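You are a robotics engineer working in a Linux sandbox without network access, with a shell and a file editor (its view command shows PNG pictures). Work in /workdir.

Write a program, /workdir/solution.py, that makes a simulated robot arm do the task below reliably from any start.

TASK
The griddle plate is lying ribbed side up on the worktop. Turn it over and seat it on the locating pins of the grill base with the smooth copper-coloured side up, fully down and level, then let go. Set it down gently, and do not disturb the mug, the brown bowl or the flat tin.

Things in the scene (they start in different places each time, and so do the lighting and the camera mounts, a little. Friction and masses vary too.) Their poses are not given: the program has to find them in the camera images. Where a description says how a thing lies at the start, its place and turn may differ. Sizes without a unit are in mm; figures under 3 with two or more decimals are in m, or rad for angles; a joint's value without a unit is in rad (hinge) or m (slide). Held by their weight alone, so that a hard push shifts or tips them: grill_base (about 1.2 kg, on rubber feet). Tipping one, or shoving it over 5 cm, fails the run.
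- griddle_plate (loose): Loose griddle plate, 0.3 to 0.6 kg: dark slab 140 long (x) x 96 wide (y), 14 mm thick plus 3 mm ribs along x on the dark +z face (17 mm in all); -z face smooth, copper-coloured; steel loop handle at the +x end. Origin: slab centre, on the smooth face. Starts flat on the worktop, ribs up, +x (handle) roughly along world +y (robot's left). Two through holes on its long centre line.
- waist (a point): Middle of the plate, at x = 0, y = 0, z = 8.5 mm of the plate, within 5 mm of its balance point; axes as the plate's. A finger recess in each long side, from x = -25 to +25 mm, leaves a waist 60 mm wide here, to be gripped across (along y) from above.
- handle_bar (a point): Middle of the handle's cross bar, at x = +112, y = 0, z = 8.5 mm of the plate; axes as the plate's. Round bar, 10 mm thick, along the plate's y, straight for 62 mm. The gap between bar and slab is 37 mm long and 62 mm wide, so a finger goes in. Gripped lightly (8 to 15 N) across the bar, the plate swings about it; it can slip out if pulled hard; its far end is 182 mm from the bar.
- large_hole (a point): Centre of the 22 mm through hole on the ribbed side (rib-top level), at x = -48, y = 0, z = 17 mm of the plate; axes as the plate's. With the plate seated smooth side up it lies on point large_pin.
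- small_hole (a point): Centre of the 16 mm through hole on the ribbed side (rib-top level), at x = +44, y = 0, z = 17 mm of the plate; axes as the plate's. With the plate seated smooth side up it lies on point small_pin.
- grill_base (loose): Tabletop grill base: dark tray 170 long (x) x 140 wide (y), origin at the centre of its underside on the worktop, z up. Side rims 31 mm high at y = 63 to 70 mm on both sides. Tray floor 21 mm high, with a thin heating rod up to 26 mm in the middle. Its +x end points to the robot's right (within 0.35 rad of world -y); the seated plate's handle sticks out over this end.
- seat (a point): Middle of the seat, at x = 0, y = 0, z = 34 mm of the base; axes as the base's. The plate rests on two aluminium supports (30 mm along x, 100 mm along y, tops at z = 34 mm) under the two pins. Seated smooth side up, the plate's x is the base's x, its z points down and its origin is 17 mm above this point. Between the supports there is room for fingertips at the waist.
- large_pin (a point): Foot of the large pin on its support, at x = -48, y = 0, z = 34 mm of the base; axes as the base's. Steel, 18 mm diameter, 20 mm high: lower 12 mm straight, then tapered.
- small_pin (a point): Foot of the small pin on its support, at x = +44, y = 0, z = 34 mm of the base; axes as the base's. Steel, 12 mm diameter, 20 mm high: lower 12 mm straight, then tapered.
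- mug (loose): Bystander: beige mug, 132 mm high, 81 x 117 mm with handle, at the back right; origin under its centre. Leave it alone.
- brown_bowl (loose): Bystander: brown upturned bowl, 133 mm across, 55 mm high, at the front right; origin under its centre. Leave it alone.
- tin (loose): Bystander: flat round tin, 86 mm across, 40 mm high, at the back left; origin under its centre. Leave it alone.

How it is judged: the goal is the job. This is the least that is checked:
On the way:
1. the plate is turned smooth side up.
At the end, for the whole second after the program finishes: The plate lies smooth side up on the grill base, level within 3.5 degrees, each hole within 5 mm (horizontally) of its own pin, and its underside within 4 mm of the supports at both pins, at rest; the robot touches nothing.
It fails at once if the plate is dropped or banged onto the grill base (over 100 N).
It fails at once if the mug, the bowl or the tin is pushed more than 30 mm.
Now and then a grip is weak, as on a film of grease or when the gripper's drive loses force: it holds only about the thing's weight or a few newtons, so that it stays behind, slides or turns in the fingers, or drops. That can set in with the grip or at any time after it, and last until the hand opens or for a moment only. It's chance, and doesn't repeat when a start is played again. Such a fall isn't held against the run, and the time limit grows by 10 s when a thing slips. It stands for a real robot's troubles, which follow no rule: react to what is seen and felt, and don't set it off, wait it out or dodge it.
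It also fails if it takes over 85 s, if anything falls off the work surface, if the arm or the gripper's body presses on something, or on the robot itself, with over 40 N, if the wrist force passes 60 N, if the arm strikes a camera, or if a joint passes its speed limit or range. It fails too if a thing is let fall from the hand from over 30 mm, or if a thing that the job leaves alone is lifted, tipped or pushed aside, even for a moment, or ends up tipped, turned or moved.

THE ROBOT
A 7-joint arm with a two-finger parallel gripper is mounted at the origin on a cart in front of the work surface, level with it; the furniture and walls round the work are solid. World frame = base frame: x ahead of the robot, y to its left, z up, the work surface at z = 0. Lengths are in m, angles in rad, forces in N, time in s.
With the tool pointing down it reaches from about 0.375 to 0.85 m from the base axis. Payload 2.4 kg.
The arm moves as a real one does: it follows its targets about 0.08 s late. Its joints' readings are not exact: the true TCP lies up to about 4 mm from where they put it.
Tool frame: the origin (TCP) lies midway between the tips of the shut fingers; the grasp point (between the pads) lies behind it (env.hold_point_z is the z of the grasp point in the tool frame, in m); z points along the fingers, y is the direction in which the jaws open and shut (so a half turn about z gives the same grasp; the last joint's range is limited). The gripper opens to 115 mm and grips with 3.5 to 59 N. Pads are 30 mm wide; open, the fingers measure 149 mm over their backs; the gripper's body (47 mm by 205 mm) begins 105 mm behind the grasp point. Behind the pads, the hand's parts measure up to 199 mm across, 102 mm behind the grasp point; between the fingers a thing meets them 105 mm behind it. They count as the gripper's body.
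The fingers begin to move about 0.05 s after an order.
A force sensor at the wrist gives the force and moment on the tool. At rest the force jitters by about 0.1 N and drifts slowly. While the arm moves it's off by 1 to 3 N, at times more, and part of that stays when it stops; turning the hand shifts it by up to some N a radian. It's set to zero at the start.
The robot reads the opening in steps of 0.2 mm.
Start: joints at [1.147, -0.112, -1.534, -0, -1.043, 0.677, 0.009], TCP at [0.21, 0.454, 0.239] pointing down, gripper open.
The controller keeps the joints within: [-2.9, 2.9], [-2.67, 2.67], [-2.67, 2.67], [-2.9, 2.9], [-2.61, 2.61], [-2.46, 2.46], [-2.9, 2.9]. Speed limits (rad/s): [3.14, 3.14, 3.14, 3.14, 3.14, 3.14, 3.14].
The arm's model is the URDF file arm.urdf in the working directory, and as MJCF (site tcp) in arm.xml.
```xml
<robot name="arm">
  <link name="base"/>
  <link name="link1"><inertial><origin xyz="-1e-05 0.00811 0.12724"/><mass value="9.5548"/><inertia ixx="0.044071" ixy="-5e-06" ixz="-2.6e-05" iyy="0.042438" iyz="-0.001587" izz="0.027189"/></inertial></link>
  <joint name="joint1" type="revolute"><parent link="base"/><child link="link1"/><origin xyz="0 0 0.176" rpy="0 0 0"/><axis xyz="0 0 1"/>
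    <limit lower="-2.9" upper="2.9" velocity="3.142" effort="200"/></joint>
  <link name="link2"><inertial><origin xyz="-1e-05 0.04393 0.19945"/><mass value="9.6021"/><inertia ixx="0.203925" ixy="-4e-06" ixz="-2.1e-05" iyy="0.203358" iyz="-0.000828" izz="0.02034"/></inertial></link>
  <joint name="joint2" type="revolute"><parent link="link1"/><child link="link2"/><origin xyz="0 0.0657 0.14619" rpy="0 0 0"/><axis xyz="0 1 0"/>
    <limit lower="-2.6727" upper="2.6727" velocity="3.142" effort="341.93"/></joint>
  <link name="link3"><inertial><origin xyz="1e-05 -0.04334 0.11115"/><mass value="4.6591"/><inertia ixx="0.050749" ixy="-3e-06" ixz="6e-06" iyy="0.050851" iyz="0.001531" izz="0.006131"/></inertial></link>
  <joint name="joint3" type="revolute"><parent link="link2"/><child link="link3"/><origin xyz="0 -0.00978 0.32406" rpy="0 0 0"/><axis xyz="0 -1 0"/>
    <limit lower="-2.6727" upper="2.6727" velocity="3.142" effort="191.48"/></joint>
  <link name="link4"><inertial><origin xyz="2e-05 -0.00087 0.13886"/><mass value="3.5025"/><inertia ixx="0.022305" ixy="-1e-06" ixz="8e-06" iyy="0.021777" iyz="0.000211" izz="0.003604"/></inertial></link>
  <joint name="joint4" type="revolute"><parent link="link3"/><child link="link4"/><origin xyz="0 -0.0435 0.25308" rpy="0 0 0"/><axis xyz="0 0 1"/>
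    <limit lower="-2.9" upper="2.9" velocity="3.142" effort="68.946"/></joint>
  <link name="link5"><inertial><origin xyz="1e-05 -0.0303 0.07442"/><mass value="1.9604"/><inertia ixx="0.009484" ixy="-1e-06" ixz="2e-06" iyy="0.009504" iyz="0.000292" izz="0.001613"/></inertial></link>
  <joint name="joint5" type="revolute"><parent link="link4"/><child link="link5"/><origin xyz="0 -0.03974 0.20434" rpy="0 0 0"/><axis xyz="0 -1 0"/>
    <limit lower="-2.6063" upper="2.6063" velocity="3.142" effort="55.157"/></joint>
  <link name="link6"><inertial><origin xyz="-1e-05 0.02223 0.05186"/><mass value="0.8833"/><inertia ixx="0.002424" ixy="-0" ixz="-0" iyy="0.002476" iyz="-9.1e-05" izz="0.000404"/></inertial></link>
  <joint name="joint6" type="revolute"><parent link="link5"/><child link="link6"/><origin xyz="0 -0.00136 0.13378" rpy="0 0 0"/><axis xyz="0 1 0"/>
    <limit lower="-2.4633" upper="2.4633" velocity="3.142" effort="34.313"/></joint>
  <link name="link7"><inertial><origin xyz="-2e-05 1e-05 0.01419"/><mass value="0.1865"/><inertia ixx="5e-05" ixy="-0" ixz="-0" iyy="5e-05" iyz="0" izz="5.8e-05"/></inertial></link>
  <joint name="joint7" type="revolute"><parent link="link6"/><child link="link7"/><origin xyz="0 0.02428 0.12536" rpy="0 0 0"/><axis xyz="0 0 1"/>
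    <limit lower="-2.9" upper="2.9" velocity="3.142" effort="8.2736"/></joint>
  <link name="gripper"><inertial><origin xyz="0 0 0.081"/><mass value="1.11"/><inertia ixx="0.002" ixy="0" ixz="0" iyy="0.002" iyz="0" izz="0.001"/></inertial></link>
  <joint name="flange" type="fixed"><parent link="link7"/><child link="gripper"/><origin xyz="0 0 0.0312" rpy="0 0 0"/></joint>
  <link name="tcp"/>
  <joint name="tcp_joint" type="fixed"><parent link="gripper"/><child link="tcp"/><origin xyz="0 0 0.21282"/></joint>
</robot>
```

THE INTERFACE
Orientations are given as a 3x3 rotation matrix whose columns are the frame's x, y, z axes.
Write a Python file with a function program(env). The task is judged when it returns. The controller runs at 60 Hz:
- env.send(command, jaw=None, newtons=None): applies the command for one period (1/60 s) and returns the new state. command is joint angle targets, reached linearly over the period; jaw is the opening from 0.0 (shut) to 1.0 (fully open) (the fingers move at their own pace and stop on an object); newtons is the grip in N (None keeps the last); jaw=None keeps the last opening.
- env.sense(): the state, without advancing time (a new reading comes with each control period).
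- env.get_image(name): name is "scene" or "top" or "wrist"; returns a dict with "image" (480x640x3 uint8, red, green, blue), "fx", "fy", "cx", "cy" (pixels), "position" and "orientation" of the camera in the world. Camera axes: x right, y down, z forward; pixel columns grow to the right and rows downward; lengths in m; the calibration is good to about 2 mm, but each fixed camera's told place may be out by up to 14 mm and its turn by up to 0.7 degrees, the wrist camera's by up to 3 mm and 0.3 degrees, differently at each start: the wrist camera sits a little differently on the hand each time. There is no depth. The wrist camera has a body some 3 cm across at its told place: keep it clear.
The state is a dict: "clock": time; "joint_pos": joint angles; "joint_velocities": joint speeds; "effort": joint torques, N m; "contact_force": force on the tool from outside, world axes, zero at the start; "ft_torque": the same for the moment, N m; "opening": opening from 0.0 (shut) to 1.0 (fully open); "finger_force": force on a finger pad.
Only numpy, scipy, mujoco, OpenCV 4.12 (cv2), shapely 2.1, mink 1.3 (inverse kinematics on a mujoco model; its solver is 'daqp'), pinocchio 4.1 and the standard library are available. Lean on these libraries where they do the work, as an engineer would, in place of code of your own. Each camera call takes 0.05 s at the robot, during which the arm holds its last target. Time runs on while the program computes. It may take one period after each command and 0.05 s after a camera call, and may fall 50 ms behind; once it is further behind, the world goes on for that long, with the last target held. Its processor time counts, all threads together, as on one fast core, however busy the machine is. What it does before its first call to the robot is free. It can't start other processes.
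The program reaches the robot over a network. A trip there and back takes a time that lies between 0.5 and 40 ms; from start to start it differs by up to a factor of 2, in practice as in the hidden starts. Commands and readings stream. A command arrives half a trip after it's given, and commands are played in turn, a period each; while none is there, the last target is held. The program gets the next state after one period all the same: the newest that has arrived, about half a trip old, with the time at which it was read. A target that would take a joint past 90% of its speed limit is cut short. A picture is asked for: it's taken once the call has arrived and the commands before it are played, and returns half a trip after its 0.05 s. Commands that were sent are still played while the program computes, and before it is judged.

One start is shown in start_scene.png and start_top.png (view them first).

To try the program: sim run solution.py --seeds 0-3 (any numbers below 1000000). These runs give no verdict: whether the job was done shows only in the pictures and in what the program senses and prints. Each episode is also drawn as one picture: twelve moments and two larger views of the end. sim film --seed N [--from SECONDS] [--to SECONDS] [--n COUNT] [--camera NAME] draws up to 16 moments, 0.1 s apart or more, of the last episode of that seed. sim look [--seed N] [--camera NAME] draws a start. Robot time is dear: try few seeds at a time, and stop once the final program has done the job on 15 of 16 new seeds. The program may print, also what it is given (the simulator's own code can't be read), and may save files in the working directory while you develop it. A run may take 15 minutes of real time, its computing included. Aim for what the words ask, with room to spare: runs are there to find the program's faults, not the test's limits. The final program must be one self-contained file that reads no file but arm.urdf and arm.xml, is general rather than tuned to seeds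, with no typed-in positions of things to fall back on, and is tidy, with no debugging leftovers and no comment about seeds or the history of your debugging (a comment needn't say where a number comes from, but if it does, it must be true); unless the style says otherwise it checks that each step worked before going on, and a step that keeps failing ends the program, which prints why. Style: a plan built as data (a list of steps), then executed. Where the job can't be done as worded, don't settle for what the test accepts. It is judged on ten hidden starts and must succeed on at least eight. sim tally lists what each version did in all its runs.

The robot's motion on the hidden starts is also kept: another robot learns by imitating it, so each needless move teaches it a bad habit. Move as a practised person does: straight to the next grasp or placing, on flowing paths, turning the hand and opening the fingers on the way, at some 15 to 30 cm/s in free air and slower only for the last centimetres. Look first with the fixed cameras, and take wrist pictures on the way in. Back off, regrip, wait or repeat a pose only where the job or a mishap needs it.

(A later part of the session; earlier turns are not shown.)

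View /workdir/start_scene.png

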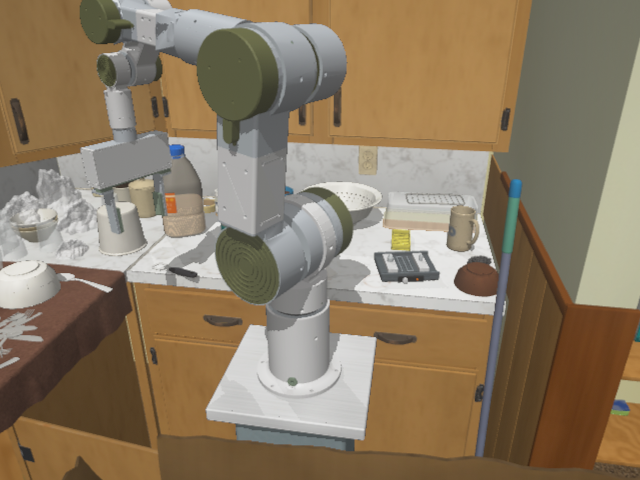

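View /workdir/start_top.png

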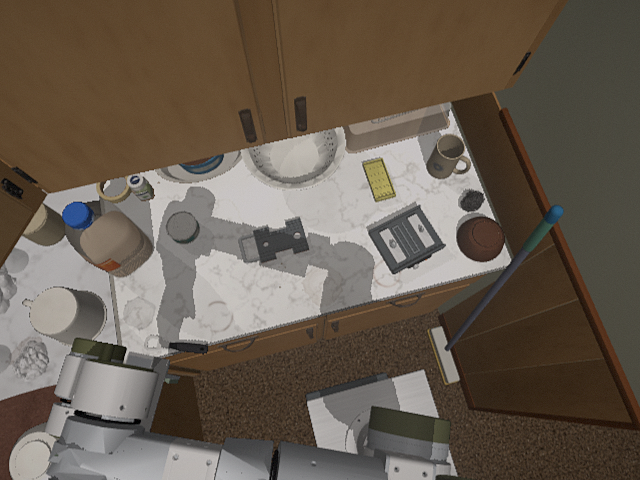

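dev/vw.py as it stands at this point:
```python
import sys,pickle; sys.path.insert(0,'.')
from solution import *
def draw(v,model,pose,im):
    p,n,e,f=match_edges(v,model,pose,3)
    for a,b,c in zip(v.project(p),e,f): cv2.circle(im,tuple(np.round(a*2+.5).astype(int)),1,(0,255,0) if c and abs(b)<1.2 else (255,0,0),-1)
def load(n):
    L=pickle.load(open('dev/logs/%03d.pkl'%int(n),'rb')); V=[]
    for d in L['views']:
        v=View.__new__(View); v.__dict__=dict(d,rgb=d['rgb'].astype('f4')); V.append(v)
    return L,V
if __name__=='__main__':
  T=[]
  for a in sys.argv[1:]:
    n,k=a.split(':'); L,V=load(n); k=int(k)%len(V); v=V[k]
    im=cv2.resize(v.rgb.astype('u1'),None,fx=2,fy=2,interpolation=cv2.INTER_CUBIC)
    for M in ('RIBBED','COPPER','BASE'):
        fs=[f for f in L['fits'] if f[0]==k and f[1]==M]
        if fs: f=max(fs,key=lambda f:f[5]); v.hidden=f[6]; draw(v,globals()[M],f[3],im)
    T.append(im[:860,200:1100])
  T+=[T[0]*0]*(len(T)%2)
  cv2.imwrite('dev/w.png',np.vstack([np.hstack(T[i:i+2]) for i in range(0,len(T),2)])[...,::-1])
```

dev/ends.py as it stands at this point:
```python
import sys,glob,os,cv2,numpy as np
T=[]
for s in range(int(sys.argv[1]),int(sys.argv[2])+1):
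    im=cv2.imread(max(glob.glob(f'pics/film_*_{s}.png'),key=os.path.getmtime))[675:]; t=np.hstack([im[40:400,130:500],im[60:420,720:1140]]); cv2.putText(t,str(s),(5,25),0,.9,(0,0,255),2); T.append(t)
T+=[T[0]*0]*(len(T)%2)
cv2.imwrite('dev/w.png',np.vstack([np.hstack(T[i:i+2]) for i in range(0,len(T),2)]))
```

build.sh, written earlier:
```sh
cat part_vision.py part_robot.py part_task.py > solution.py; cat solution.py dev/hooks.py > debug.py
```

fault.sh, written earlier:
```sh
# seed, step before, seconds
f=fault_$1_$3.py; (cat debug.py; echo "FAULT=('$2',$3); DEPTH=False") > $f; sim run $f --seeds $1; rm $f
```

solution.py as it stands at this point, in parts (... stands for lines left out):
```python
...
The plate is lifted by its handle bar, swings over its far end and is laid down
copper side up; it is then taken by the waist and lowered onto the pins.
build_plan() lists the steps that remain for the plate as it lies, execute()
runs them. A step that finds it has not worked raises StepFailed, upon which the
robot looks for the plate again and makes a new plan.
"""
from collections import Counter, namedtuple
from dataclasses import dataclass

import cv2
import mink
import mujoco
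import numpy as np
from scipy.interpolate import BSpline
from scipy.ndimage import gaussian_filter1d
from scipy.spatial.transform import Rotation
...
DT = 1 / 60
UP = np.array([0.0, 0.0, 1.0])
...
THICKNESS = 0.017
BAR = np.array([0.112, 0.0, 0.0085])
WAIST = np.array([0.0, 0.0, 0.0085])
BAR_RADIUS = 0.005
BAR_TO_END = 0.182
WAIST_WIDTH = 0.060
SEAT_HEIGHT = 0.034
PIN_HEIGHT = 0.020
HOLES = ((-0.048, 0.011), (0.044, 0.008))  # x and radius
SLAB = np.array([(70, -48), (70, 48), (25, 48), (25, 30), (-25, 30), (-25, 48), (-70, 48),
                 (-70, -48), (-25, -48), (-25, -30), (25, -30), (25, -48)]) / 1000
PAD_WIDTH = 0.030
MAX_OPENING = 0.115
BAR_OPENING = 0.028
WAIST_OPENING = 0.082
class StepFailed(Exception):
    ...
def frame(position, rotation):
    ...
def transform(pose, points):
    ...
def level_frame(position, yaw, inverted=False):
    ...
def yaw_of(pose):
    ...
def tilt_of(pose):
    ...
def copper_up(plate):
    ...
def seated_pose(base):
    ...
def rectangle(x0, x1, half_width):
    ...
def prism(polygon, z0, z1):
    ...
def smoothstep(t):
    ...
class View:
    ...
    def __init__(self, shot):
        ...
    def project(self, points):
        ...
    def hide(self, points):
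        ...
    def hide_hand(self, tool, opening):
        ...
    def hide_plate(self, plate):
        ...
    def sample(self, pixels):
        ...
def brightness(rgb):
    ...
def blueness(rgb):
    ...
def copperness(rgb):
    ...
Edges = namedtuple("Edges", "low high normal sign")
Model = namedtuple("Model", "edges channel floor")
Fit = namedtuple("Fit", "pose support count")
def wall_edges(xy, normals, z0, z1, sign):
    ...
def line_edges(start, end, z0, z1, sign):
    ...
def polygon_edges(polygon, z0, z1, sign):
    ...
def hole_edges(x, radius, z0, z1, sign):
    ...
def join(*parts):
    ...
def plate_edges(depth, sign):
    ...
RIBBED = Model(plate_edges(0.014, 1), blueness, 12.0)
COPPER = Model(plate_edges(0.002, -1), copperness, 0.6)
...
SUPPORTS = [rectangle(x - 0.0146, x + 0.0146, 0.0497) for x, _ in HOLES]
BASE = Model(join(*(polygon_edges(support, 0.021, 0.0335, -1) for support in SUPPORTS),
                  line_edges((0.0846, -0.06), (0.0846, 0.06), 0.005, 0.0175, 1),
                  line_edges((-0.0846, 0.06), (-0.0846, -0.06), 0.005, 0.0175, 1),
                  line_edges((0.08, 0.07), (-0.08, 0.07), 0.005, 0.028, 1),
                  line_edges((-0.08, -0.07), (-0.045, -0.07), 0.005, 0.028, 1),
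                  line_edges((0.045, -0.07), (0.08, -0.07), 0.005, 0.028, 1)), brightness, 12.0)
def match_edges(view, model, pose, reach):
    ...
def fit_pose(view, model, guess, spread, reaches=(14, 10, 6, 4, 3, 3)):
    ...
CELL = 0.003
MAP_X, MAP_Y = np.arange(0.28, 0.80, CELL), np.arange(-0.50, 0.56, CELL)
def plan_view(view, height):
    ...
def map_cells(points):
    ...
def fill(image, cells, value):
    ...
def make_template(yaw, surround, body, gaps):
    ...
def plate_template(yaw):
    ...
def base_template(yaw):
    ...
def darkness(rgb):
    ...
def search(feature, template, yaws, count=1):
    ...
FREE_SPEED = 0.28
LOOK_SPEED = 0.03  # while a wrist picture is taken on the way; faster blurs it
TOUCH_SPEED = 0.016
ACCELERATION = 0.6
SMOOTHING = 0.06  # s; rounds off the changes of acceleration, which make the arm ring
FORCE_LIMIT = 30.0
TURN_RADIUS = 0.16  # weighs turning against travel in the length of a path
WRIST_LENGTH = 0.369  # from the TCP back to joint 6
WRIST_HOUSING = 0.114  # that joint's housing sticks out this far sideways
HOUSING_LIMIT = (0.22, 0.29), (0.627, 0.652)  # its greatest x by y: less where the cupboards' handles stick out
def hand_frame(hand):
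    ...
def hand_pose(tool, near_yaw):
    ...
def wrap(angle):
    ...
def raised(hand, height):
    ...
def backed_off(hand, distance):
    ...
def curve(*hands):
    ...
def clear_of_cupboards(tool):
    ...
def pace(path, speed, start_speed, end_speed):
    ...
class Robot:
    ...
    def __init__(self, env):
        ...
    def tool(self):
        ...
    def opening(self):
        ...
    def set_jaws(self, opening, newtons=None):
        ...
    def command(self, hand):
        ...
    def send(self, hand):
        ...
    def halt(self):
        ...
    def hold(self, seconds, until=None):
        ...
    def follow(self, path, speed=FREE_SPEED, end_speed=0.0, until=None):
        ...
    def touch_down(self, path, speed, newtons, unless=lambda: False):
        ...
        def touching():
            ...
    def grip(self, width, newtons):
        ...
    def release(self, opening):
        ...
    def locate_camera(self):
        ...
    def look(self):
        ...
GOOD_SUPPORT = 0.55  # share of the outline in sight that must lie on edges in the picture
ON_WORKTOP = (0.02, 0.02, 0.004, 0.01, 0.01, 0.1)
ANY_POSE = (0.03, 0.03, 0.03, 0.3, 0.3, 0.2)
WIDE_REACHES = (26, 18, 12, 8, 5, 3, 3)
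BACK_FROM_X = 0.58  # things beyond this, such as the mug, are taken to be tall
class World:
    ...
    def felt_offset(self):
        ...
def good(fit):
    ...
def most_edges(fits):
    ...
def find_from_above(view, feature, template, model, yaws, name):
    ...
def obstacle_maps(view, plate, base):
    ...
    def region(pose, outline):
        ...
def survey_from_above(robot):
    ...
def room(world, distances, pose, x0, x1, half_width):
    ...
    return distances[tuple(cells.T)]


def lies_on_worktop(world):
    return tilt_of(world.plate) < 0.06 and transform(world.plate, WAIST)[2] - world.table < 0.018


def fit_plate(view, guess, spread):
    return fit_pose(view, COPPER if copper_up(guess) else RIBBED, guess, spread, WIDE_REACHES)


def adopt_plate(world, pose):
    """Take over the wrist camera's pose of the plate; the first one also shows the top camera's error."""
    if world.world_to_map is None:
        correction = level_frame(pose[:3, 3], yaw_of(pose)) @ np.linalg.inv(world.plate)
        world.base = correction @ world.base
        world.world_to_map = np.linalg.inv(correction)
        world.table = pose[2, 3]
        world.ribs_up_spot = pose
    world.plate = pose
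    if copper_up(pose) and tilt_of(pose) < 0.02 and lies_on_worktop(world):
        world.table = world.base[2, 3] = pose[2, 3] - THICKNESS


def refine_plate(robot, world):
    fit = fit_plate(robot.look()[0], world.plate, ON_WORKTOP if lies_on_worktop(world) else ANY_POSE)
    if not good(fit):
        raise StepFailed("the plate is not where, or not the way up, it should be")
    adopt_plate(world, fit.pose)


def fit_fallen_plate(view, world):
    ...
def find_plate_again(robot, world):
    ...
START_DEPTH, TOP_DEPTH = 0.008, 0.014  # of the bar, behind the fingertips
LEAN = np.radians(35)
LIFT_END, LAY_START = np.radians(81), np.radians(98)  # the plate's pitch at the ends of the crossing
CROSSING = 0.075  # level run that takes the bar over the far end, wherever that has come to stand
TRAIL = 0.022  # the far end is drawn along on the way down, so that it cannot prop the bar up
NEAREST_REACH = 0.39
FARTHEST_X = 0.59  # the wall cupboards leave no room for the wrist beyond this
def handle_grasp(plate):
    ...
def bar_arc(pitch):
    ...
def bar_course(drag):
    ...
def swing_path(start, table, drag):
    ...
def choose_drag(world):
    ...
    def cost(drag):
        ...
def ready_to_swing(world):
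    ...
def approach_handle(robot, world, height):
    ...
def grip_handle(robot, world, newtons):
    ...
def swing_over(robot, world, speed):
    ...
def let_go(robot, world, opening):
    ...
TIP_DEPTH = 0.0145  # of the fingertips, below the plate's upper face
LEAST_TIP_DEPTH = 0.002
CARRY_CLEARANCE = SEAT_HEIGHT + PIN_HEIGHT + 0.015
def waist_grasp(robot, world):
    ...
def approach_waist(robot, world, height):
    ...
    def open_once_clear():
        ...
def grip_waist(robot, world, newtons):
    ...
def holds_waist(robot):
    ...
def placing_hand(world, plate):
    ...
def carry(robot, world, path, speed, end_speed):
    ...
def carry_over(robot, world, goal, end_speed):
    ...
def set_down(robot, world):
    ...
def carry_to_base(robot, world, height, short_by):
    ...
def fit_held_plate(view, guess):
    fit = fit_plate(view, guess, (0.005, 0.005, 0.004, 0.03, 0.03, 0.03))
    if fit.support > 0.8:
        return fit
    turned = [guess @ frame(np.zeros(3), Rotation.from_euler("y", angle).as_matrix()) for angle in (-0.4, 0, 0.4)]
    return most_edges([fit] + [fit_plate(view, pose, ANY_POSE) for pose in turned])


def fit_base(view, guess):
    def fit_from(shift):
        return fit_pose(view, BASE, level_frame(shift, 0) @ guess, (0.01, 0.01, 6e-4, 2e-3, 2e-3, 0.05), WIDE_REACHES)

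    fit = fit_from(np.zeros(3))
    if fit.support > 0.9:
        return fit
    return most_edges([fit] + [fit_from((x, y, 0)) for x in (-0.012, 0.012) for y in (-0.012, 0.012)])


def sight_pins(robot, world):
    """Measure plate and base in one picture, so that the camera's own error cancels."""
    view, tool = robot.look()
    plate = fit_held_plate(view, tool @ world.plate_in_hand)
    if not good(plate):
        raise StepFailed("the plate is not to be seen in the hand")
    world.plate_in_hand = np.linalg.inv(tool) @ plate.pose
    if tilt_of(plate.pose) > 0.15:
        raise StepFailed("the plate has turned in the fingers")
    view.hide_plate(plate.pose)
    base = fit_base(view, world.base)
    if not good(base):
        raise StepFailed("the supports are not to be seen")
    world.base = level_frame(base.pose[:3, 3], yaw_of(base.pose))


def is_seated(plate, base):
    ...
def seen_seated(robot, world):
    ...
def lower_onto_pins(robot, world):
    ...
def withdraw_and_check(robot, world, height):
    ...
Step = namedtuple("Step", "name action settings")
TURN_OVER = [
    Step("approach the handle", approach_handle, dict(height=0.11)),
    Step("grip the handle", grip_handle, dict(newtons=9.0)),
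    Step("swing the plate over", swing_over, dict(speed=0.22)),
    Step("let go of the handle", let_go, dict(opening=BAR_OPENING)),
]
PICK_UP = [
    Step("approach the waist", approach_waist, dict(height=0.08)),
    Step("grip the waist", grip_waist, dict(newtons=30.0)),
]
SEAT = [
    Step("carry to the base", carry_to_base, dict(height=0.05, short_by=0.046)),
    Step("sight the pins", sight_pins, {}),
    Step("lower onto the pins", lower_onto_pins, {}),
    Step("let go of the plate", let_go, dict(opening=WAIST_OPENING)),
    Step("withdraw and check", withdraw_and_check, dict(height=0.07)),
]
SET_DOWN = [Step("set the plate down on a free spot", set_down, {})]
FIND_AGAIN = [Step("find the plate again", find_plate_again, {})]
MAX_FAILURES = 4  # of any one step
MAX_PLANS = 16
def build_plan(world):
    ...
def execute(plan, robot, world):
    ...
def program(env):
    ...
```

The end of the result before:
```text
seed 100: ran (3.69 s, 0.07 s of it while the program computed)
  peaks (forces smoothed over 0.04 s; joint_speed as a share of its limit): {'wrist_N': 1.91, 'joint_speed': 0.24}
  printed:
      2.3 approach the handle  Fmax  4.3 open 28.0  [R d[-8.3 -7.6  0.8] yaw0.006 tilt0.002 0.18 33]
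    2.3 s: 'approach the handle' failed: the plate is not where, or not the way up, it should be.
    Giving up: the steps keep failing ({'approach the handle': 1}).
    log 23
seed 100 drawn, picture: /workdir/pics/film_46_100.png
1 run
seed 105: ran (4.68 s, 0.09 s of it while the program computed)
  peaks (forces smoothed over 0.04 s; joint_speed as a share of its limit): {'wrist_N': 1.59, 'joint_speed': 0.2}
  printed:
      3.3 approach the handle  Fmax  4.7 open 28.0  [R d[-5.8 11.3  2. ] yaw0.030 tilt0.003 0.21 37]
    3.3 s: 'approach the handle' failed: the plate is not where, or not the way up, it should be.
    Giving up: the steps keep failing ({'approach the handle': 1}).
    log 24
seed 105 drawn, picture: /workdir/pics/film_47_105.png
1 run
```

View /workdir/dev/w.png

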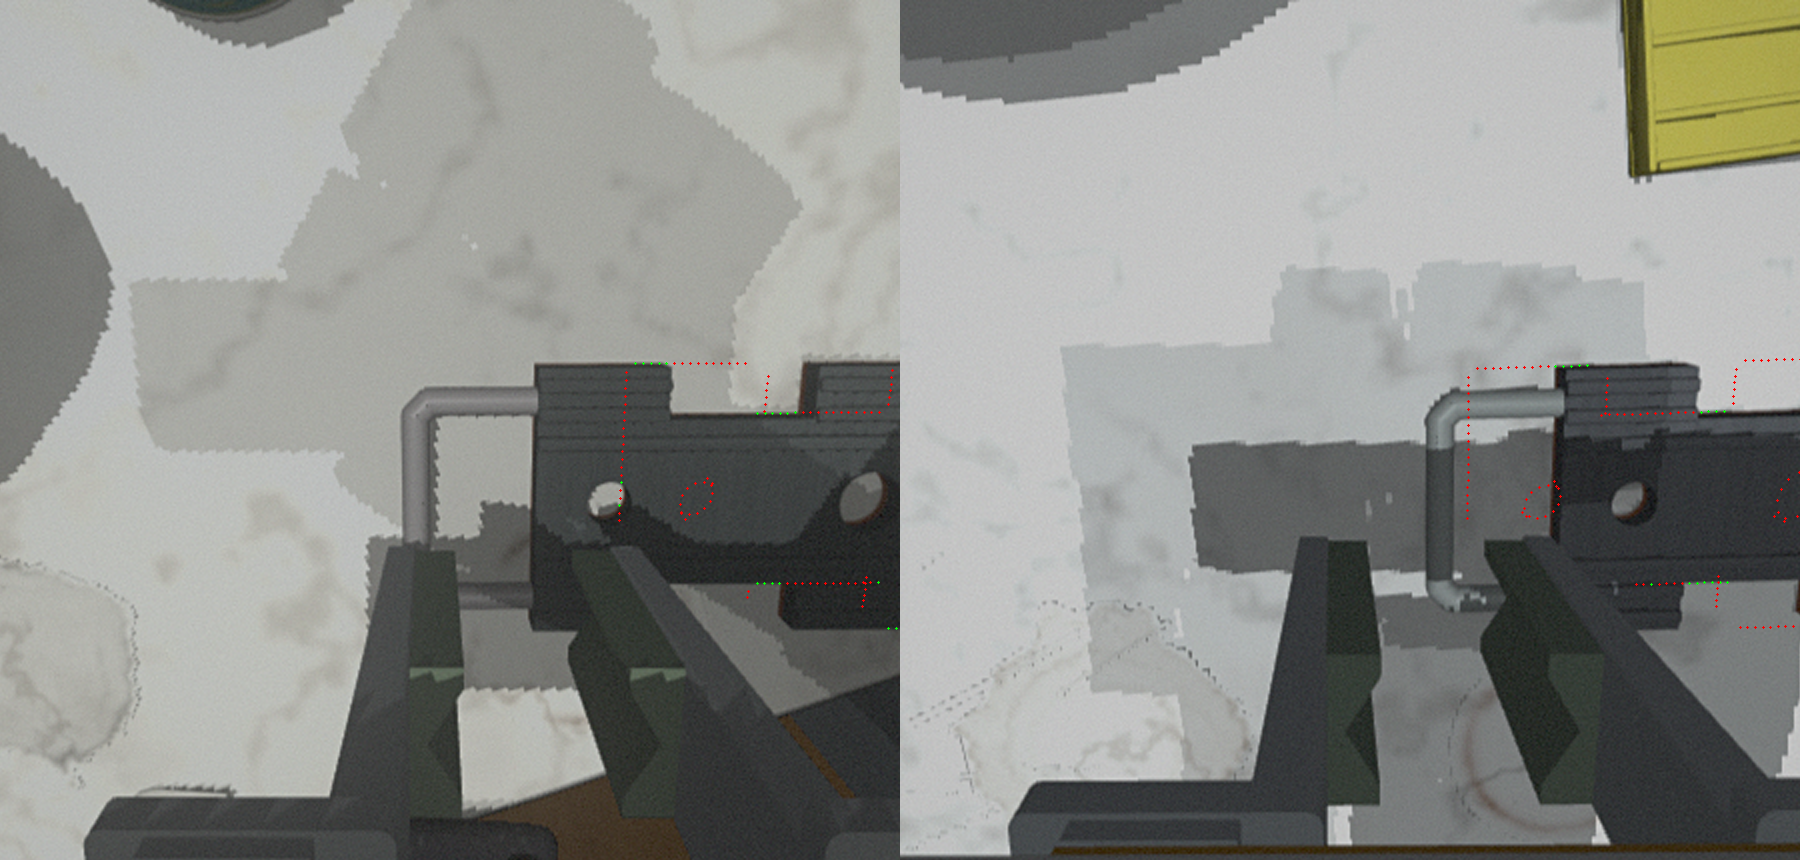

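```bash
cd /workdir; python - <<'E'
s=open('part_task.py').read()
a=s.index("def fit_plate(");b=s.index("def adopt_plate")
s=s[:a]+'''def plate_model(pose):
    return COPPER if copper_up(pose) else RIBBED


def fit_plate(view, guess, spread):
    return fit_pose(view, plate_model(guess), guess, spread, WIDE_REACHES)


def fit_nearby(view, model, guess, spread, step, enough):
    """Fit from the guess and, unless that has `enough` support, from places a step away all round it."""
    fits = []
    for x, y in product((0, -step, step), repeat=2):
        fits.append(fit_pose(view, model, level_frame((x, y, 0), 0) @ guess, spread, WIDE_REACHES))
        if good(fits[-1]) and fits[-1].support > enough:
            return fits[-1]
    return most_edges(fits)


'''+s[b:]
s=s.replace('''    fit = fit_plate(robot.look()[0], world.plate, ON_WORKTOP if lies_on_worktop(world) else ANY_POSE)
''','''    spread = ON_WORKTOP if lies_on_worktop(world) else ANY_POSE
    fit = fit_nearby(robot.look()[0], plate_model(world.plate), world.plate, spread, step=0.02, enough=0.75)
''')
a=s.index("def fit_base(");b=s.index("def sight_pins"); s=s[:a]+s[b:]
s=s.replace("fit_base(view, world.base)","fit_nearby(view, BASE, world.base, (0.01, 0.01, 6e-4, 2e-3, 2e-3, 0.05), step=0.012, enough=0.9)")
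open('part_task.py','w').write(s)
s=open('part_vision.py').read().replace("from dataclasses import dataclass\n","from dataclasses import dataclass\nfrom itertools import product\n")
open('part_vision.py','w').write(s)
E
sh build.sh; python - <<'E'
import sys; sys.path.insert(0,'dev')
from vw import *
rng=np.random.default_rng(0)
for name,M,sp,step,en,amp in (('RIBBED',RIBBED,ON_WORKTOP,.02,.75,.03),('BASE',BASE,(0.01, 0.01, 6e-4, 2e-3, 2e-3, 0.05),.012,.9,.015)):
  errs=[]
  for n in range(25):
    L,V=load(n); fs=[f for f in L['fits'] if f[1]==name and f[0]>0]
    if not fs: continue
    f=fs[0]; v=V[f[0]]; v.hidden=f[6]; r=fit_nearby(v,M,f[2],sp,step,en)
    if n>22: print(n,(r.pose-f[2])[:3,3].round(4),r[1:])
    for k in range(8):
        g=level_frame(r.pose[:3,3]+np.r_[rng.uniform(-amp,amp,2),0],yaw_of(r.pose)+rng.uniform(-.03,.03)); q=fit_nearby(v,M,g,sp,step,en)
        errs.append((np.linalg.norm((q.pose-r.pose)[:2,3])*1e3,good(q)))
  e=np.array(errs); print(name,len(e),'rejected',(e[:,1]==0).sum(),'worst accepted mm',np.sort(e[e[:,1]==1,0])[-4:].round(2))
E
sim run solution.py --seeds 200-207 | grep -v drawn; python dev/ends.py 200 207
```

View /workdir/dev/w.png

```text
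23 [0.0036 0.0233 0.0023] (np.float64(0.8655913978494624), np.int64(161))
24 [-0.0076 -0.0195  0.002 ] (np.float64(0.8695652173913043), np.int64(160))
RIBBED 200 rejected 0 worst accepted mm [0.11 0.11 0.12 0.13]
BASE 176 rejected 0 worst accepted mm [0.17 0.18 0.18 0.18]
seed 200: ran (18.74 s, 0.08 s of it while the program computed)
  peaks (forces smoothed over 0.04 s; joint_speed as a share of its limit): {'wrist_N': 13.43, 'joint_speed': 0.57}
  printed:
    The plate is seated, copper side up.
seed 201: ran (29.37 s, 0.96 s of it while the program computed)
  peaks (forces smoothed over 0.04 s; joint_speed as a share of its limit): {'wrist_N': 12.18, 'joint_speed': 0.57}
  printed:
    5.5 s: 'swing the plate over' failed: the handle slipped out of the fingers.
    18.8 s: 'carry to the base' failed: the plate slipped out of the fingers.
    The plate is seated, copper side up.
seed 202: ran (18.72 s, 0.19 s of it while the program computed)
  peaks (forces smoothed over 0.04 s; joint_speed as a share of its limit): {'wrist_N': 13.68, 'joint_speed': 0.58}
  printed:
    The plate is seated, copper side up.
seed 203: ran (18.37 s, 0.21 s of it while the program computed)
  peaks (forces smoothed over 0.04 s; joint_speed as a share of its limit): {'wrist_N': 13.8, 'joint_speed': 0.57}
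  printed:
    The plate is seated, copper side up.
seed 204: ran (19.02 s, 0.1 s of it while the program computed)
  peaks (forces smoothed over 0.04 s; joint_speed as a share of its limit): {'wrist_N': 11.63, 'joint_speed': 0.55}
  printed:
    The plate is seated, copper side up.
seed 205: ran (18.7 s, 0.19 s of it while the program computed)
  peaks (forces smoothed over 0.04 s; joint_speed as a share of its limit): {'wrist_N': 16.79, 'joint_speed': 0.57}
  printed:
    The plate is seated, copper side up.
seed 206: ran (18.17 s, 0.09 s of it while the program computed)
  peaks (forces smoothed over 0.04 s; joint_speed as a share of its limit): {'wrist_N': 11.28, 'joint_speed': 0.58}
  printed:
    The plate is seated, copper side up.
seed 207: ran (18.96 s, 0.08 s of it while the program computed)
  peaks (forces smoothed over 0.04 s; joint_speed as a share of its limit): {'wrist_N': 14.88, 'joint_speed': 0.46}
  printed:
    The plate is seated, copper side up.
8 run
```

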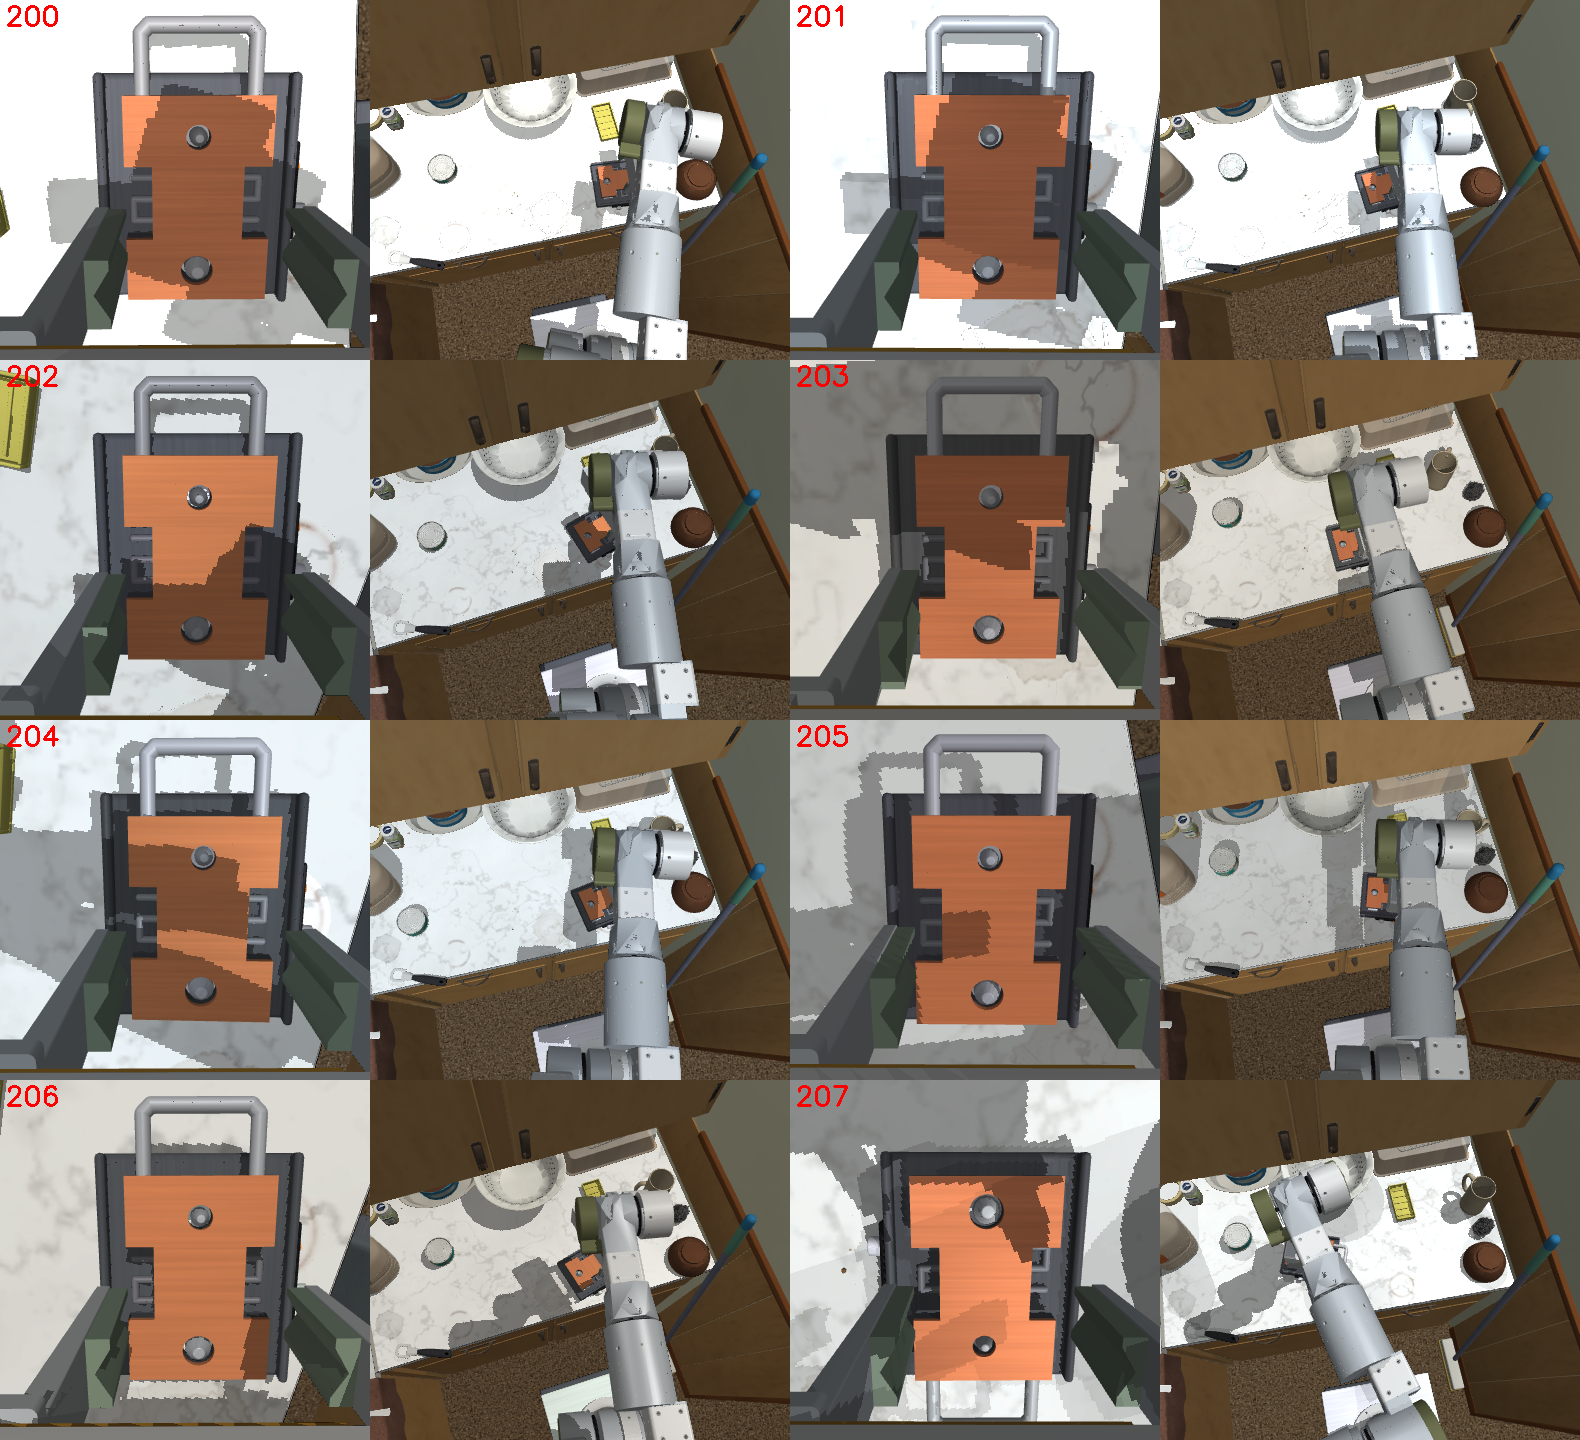

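```bash
cd /workdir; f=$(sim film --seed 201 --from 4.3 --to 6.5 --n 12 --camera wrist | awk '{print $2}'); cp $f dev/f.png; sim run solution.py --seeds 208-215 | grep -v drawn; python dev/ends.py 208 215
```

View /workdir/dev/f.png

View /workdir/dev/w.png

```text
seed 208: ran (19.15 s, 0.43 s of it while the program computed)
  peaks (forces smoothed over 0.04 s; joint_speed as a share of its limit): {'wrist_N': 15.4, 'joint_speed': 0.57}
  printed:
    The plate is seated, copper side up.
seed 209: ran (24.21 s, 0.4 s of it while the program computed)
  peaks (forces smoothed over 0.04 s; joint_speed as a share of its limit): {'wrist_N': 16.24, 'joint_speed': 0.45}
  printed:
    13.2 s: 'carry to the base' failed: the plate slipped out of the fingers.
    The plate is seated, copper side up.
seed 210: ran (19.42 s, 0.15 s of it while the program computed)
  peaks (forces smoothed over 0.04 s; joint_speed as a share of its limit): {'wrist_N': 13.88, 'joint_speed': 0.45}
  printed:
    The plate is seated, copper side up.
seed 211: ran (22.98 s, 0.52 s of it while the program computed)
  peaks (forces smoothed over 0.04 s; joint_speed as a share of its limit): {'wrist_N': 13.05, 'joint_speed': 0.58}
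  printed:
    4.5 s: 'swing the plate over' failed: the handle slipped out of the fingers.
    The plate is seated, copper side up.
seed 212: ran (18.22 s, 0.09 s of it while the program computed)
  peaks (forces smoothed over 0.04 s; joint_speed as a share of its limit): {'wrist_N': 13.83, 'joint_speed': 0.58}
  printed:
    The plate is seated, copper side up.
seed 213: ran (22.83 s, 0.38 s of it while the program computed)
  peaks (forces smoothed over 0.04 s; joint_speed as a share of its limit): {'wrist_N': 14.07, 'joint_speed': 0.58}
  printed:
    4.7 s: 'swing the plate over' failed: the handle slipped out of the fingers.
    The plate is seated, copper side up.
seed 214: ran (18.84 s, 0.23 s of it while the program computed)
  peaks (forces smoothed over 0.04 s; joint_speed as a share of its limit): {'wrist_N': 14.74, 'joint_speed': 0.58}
  printed:
    The plate is seated, copper side up.
seed 215: ran (18.46 s, 0.11 s of it while the program computed)
  peaks (forces smoothed over 0.04 s; joint_speed as a share of its limit): {'wrist_N': 12.44, 'joint_speed': 0.59}
  printed:
    The plate is seated, copper side up.
8 run
```

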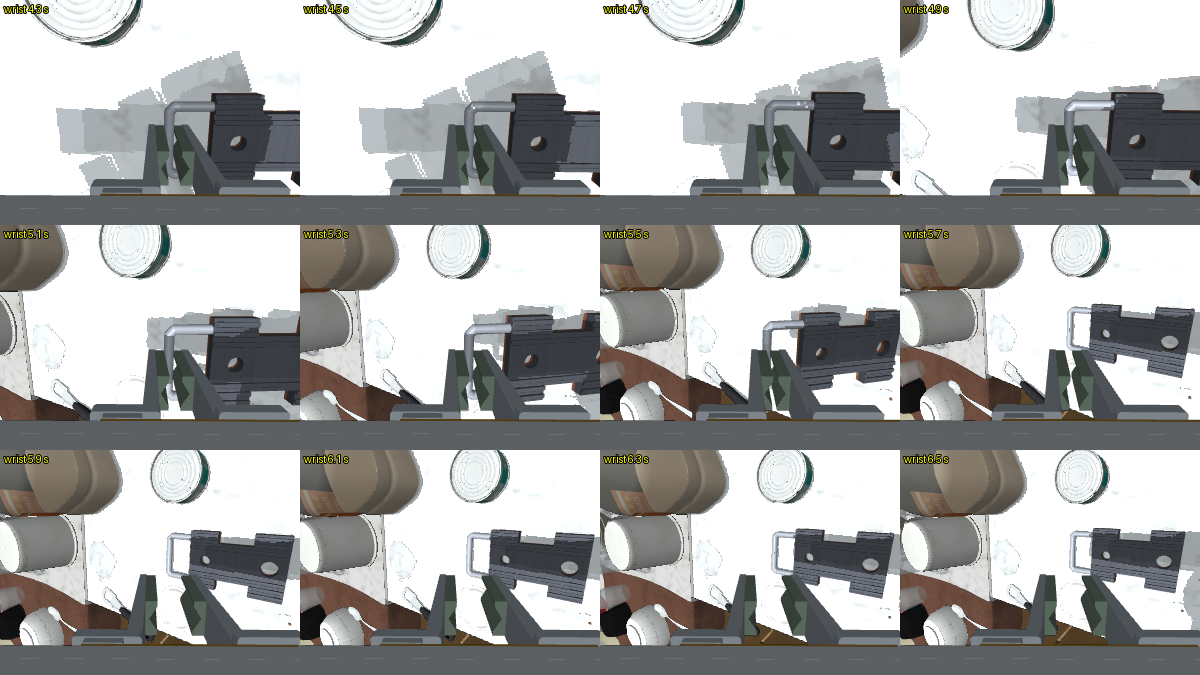

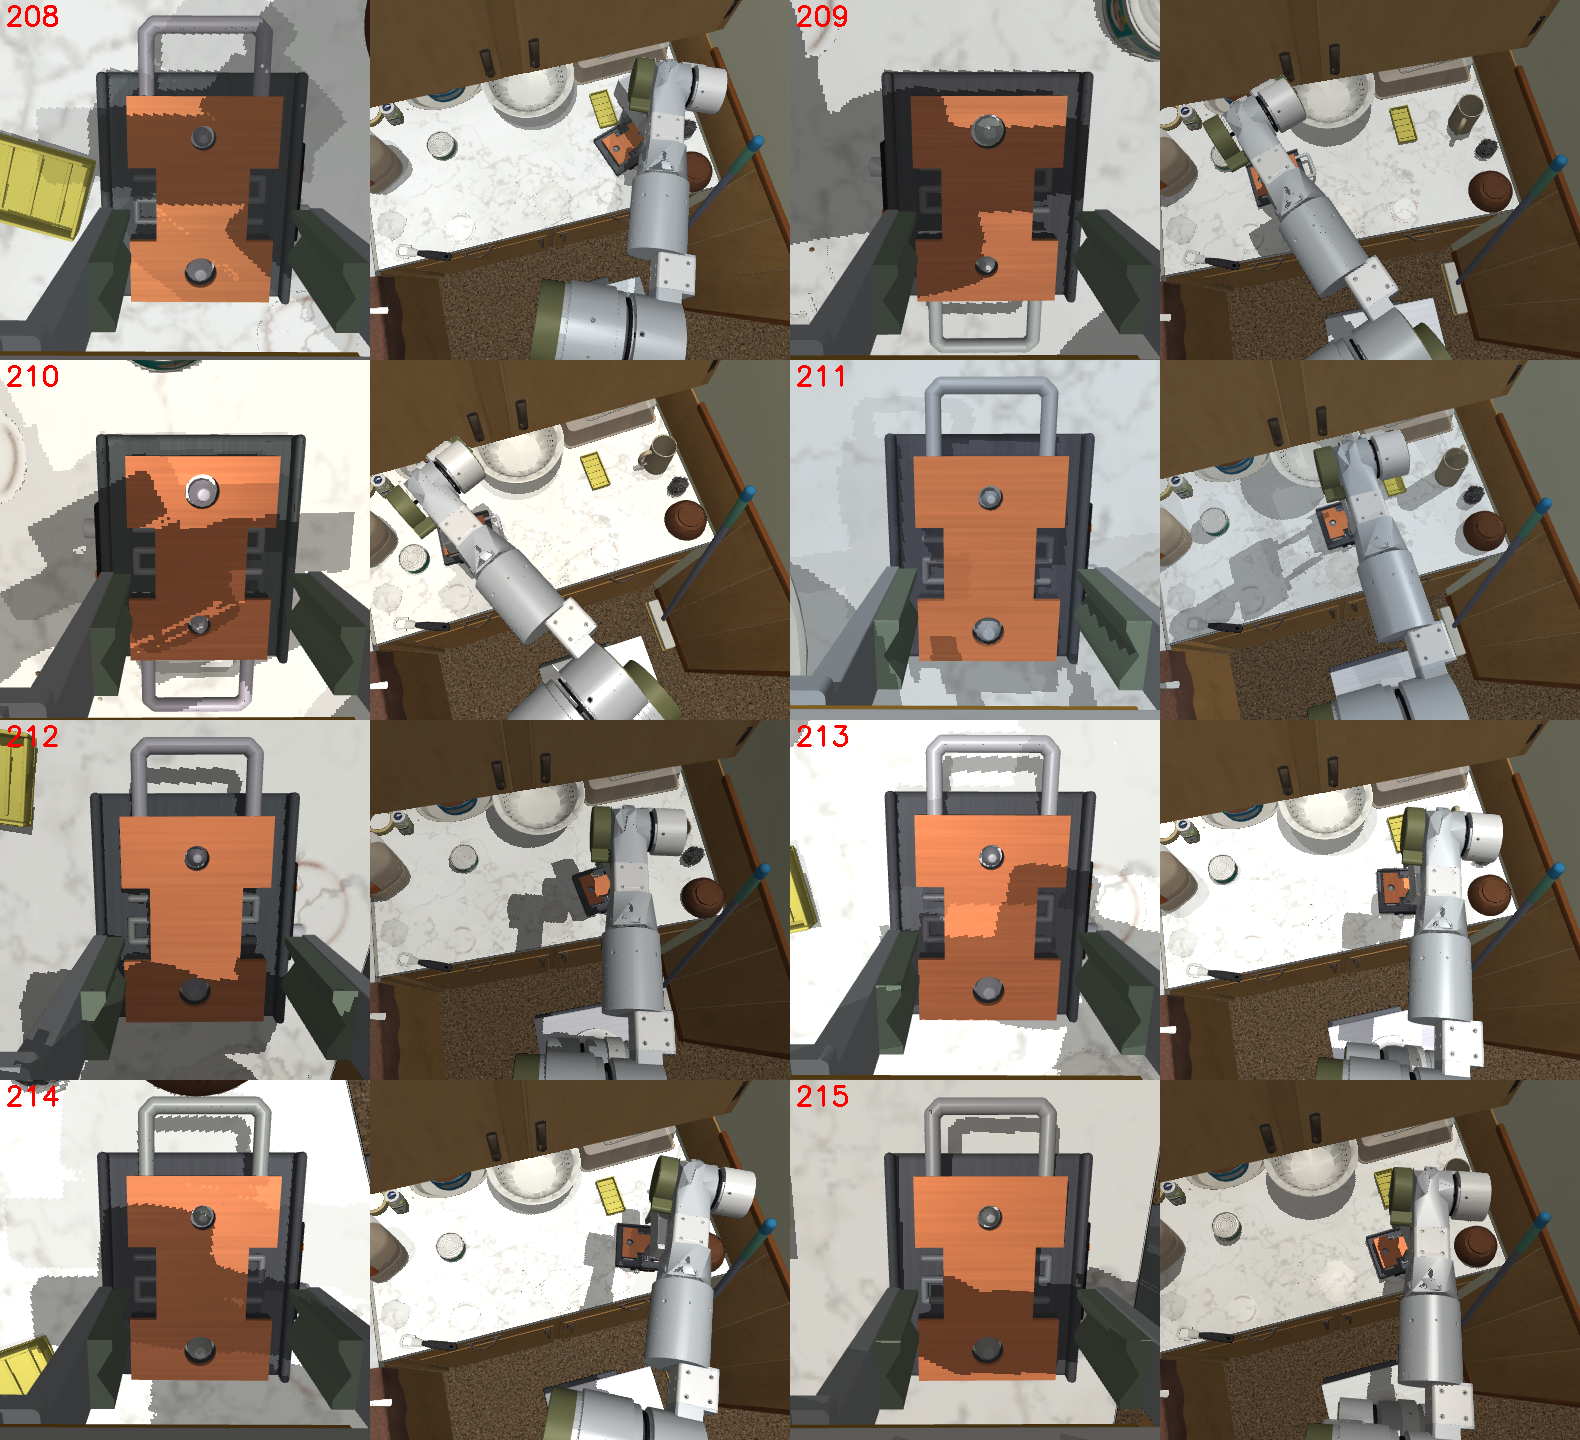

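```bash
cd /workdir; mv probe.py exp1.py exp2.py short.py debug.py part_*.py build.sh fault.sh dev/; rm -rf __pycache__; python - <<'E'
import ast,re
s=open('solution.py').read(); t=ast.parse(s)
names=[n.name for n in ast.walk(t) if isinstance(n,(ast.FunctionDef,ast.ClassDef))]+[x.id for n in t.body if isinstance(n,ast.Assign) for x in ast.walk(n.targets[0]) if isinstance(x,ast.Name)]+[a.asname or a.name for n in t.body if isinstance(n,(ast.Import,ast.ImportFrom)) for a in n.names]
print('used once:',[n for n in names if len(re.findall(r'\b'+n+r'\b',s))<2]); print(re.findall(r'seed|pickle|open\(|debug',s), max(map(len,s.split('\n'))))
E
sed -n '/- the plan/,$p' solution.py; sim tally solution.py | tail -25; ls
```

```text
used once: ['program']
[] 121
# ---------------------------------------------------------------- the plan

Step = namedtuple("Step", "name action settings")

TURN_OVER = [
    Step("approach the handle", approach_handle, dict(height=0.11)),
    Step("grip the handle", grip_handle, dict(newtons=9.0)),
    Step("swing the plate over", swing_over, dict(speed=0.22)),
    Step("let go of the handle", let_go, dict(opening=BAR_OPENING)),
]
PICK_UP = [
    Step("approach the waist", approach_waist, dict(height=0.08)),
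    Step("grip the waist", grip_waist, dict(newtons=30.0)),
]
SEAT = [
    Step("carry to the base", carry_to_base, dict(height=0.05, short_by=0.046)),
    Step("sight the pins", sight_pins, {}),
    Step("lower onto the pins", lower_onto_pins, {}),
    Step("let go of the plate", let_go, dict(opening=WAIST_OPENING)),
    Step("withdraw and check", withdraw_and_check, dict(height=0.07)),
]
SET_DOWN = [Step("set the plate down on a free spot", set_down, {})]
FIND_AGAIN = [Step("find the plate again", find_plate_again, {})]
MAX_FAILURES = 4  # of any one step
MAX_PLANS = 16


def build_plan(world):
    """The steps to the end of the job, or to a fresh look at the plate; none once it is seated."""
    if world.plate_in_hand is not None:
        return SEAT if copper_up(world.plate) and world.seating_tries < 2 else SET_DOWN + FIND_AGAIN
    if copper_up(world.plate):
        return [] if is_seated(world.plate, world.base) else PICK_UP + SEAT
    if ready_to_swing(world):
        return TURN_OVER + PICK_UP + SEAT
    return PICK_UP + SET_DOWN + FIND_AGAIN


def execute(plan, robot, world):
    """Run steps in turn; returns the step that failed and why, if one did."""
    for step in plan:
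        try:
            step.action(robot, world, **step.settings)
        except StepFailed as reason:
            return step, reason
    return None, None


def program(env):
    robot = Robot(env)
    try:
        world = survey_from_above(robot)
    except StepFailed as reason:
        print(f"Giving up: {reason}.")
        return
    robot.locate_camera()
    failures = Counter()
    plan = build_plan(world)
    for _ in range(MAX_PLANS):
        step, reason = execute(plan, robot, world)
        if step:
            print(f"{robot.state['clock']:.1f} s: '{step.name}' failed: {reason}.")
            failures[step.name] += 1
            if failures[step.name] >= MAX_FAILURES:
                break
        still_held = world.plate_in_hand is not None and holds_waist(robot)
        plan = FIND_AGAIN if step and not still_held else build_plan(world)
        if not plan:
            print("The plate is seated, copper side up.")
            return
    robot.halt()
    print(f"Giving up: the steps keep failing ({dict(failures)}).")
versions 1-10: 24 runs
version 11, fault_5_1.1.py: 1 runs, on seeds 5; peak wrist force 16 N, highest fall 18 mm, largest shift of a thing to be left alone 0 mm
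version 12, fault_10_1.1.py: 1 runs, on seeds 10; peak wrist force 16 N, highest fall 60 mm, largest shift of a thing to be left alone 0 mm
version 13, fault_9_0.05.py: 1 runs, on seeds 9; peak wrist force 24 N, highest fall 14 mm, largest shift of a thing to be left alone 0 mm
version 14, debug.py: 4 runs, on seeds 12-15; peak wrist force 18 N, highest fall 0 mm, largest shift of a thing to be left alone 0 mm
version 15, fault_9_0.1.py: 1 runs, on seeds 9; peak wrist force 20 N, highest fall 19 mm, largest shift of a thing to be left alone 0 mm
version 16, debug.py: 2 runs, on seeds 6,15; peak wrist force 16 N, highest fall 0 mm, largest shift of a thing to be left alone 0 mm
version 17, fault_11_0.45.py: 1 runs, on seeds 11; peak wrist force 27 N, highest fall 24 mm, largest shift of a thing to be left alone 0 mm
version 18, fault_11_0.5.py: 1 runs, on seeds 11; peak wrist force 13 N, highest fall 21 mm, largest shift of a thing to be left alone 0 mm
version 19, fault_4_1.25.py: 1 runs, on seeds 4; peak wrist force 15 N, highest fall 30 mm, largest shift of a thing to be left alone 0 mm
version 20, solution.py: 8 runs, on seeds 100-107; peak wrist force 15 N, highest fall 0 mm, largest shift of a thing to be left alone 0 mm
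version 21, short.py: 2 runs, on seeds 100,105; peak wrist force 2 N, highest fall 0 mm, largest shift of a thing to be left alone 0 mm
version 22, solution.py as it stands: 16 runs, on seeds 200-215; peak wrist force 17 N, highest fall 19 mm, largest shift of a thing to be left alone 0 mm
arm.urdf
arm.xml
dev
pics
solution.py
start_scene.png
start_top.png
```

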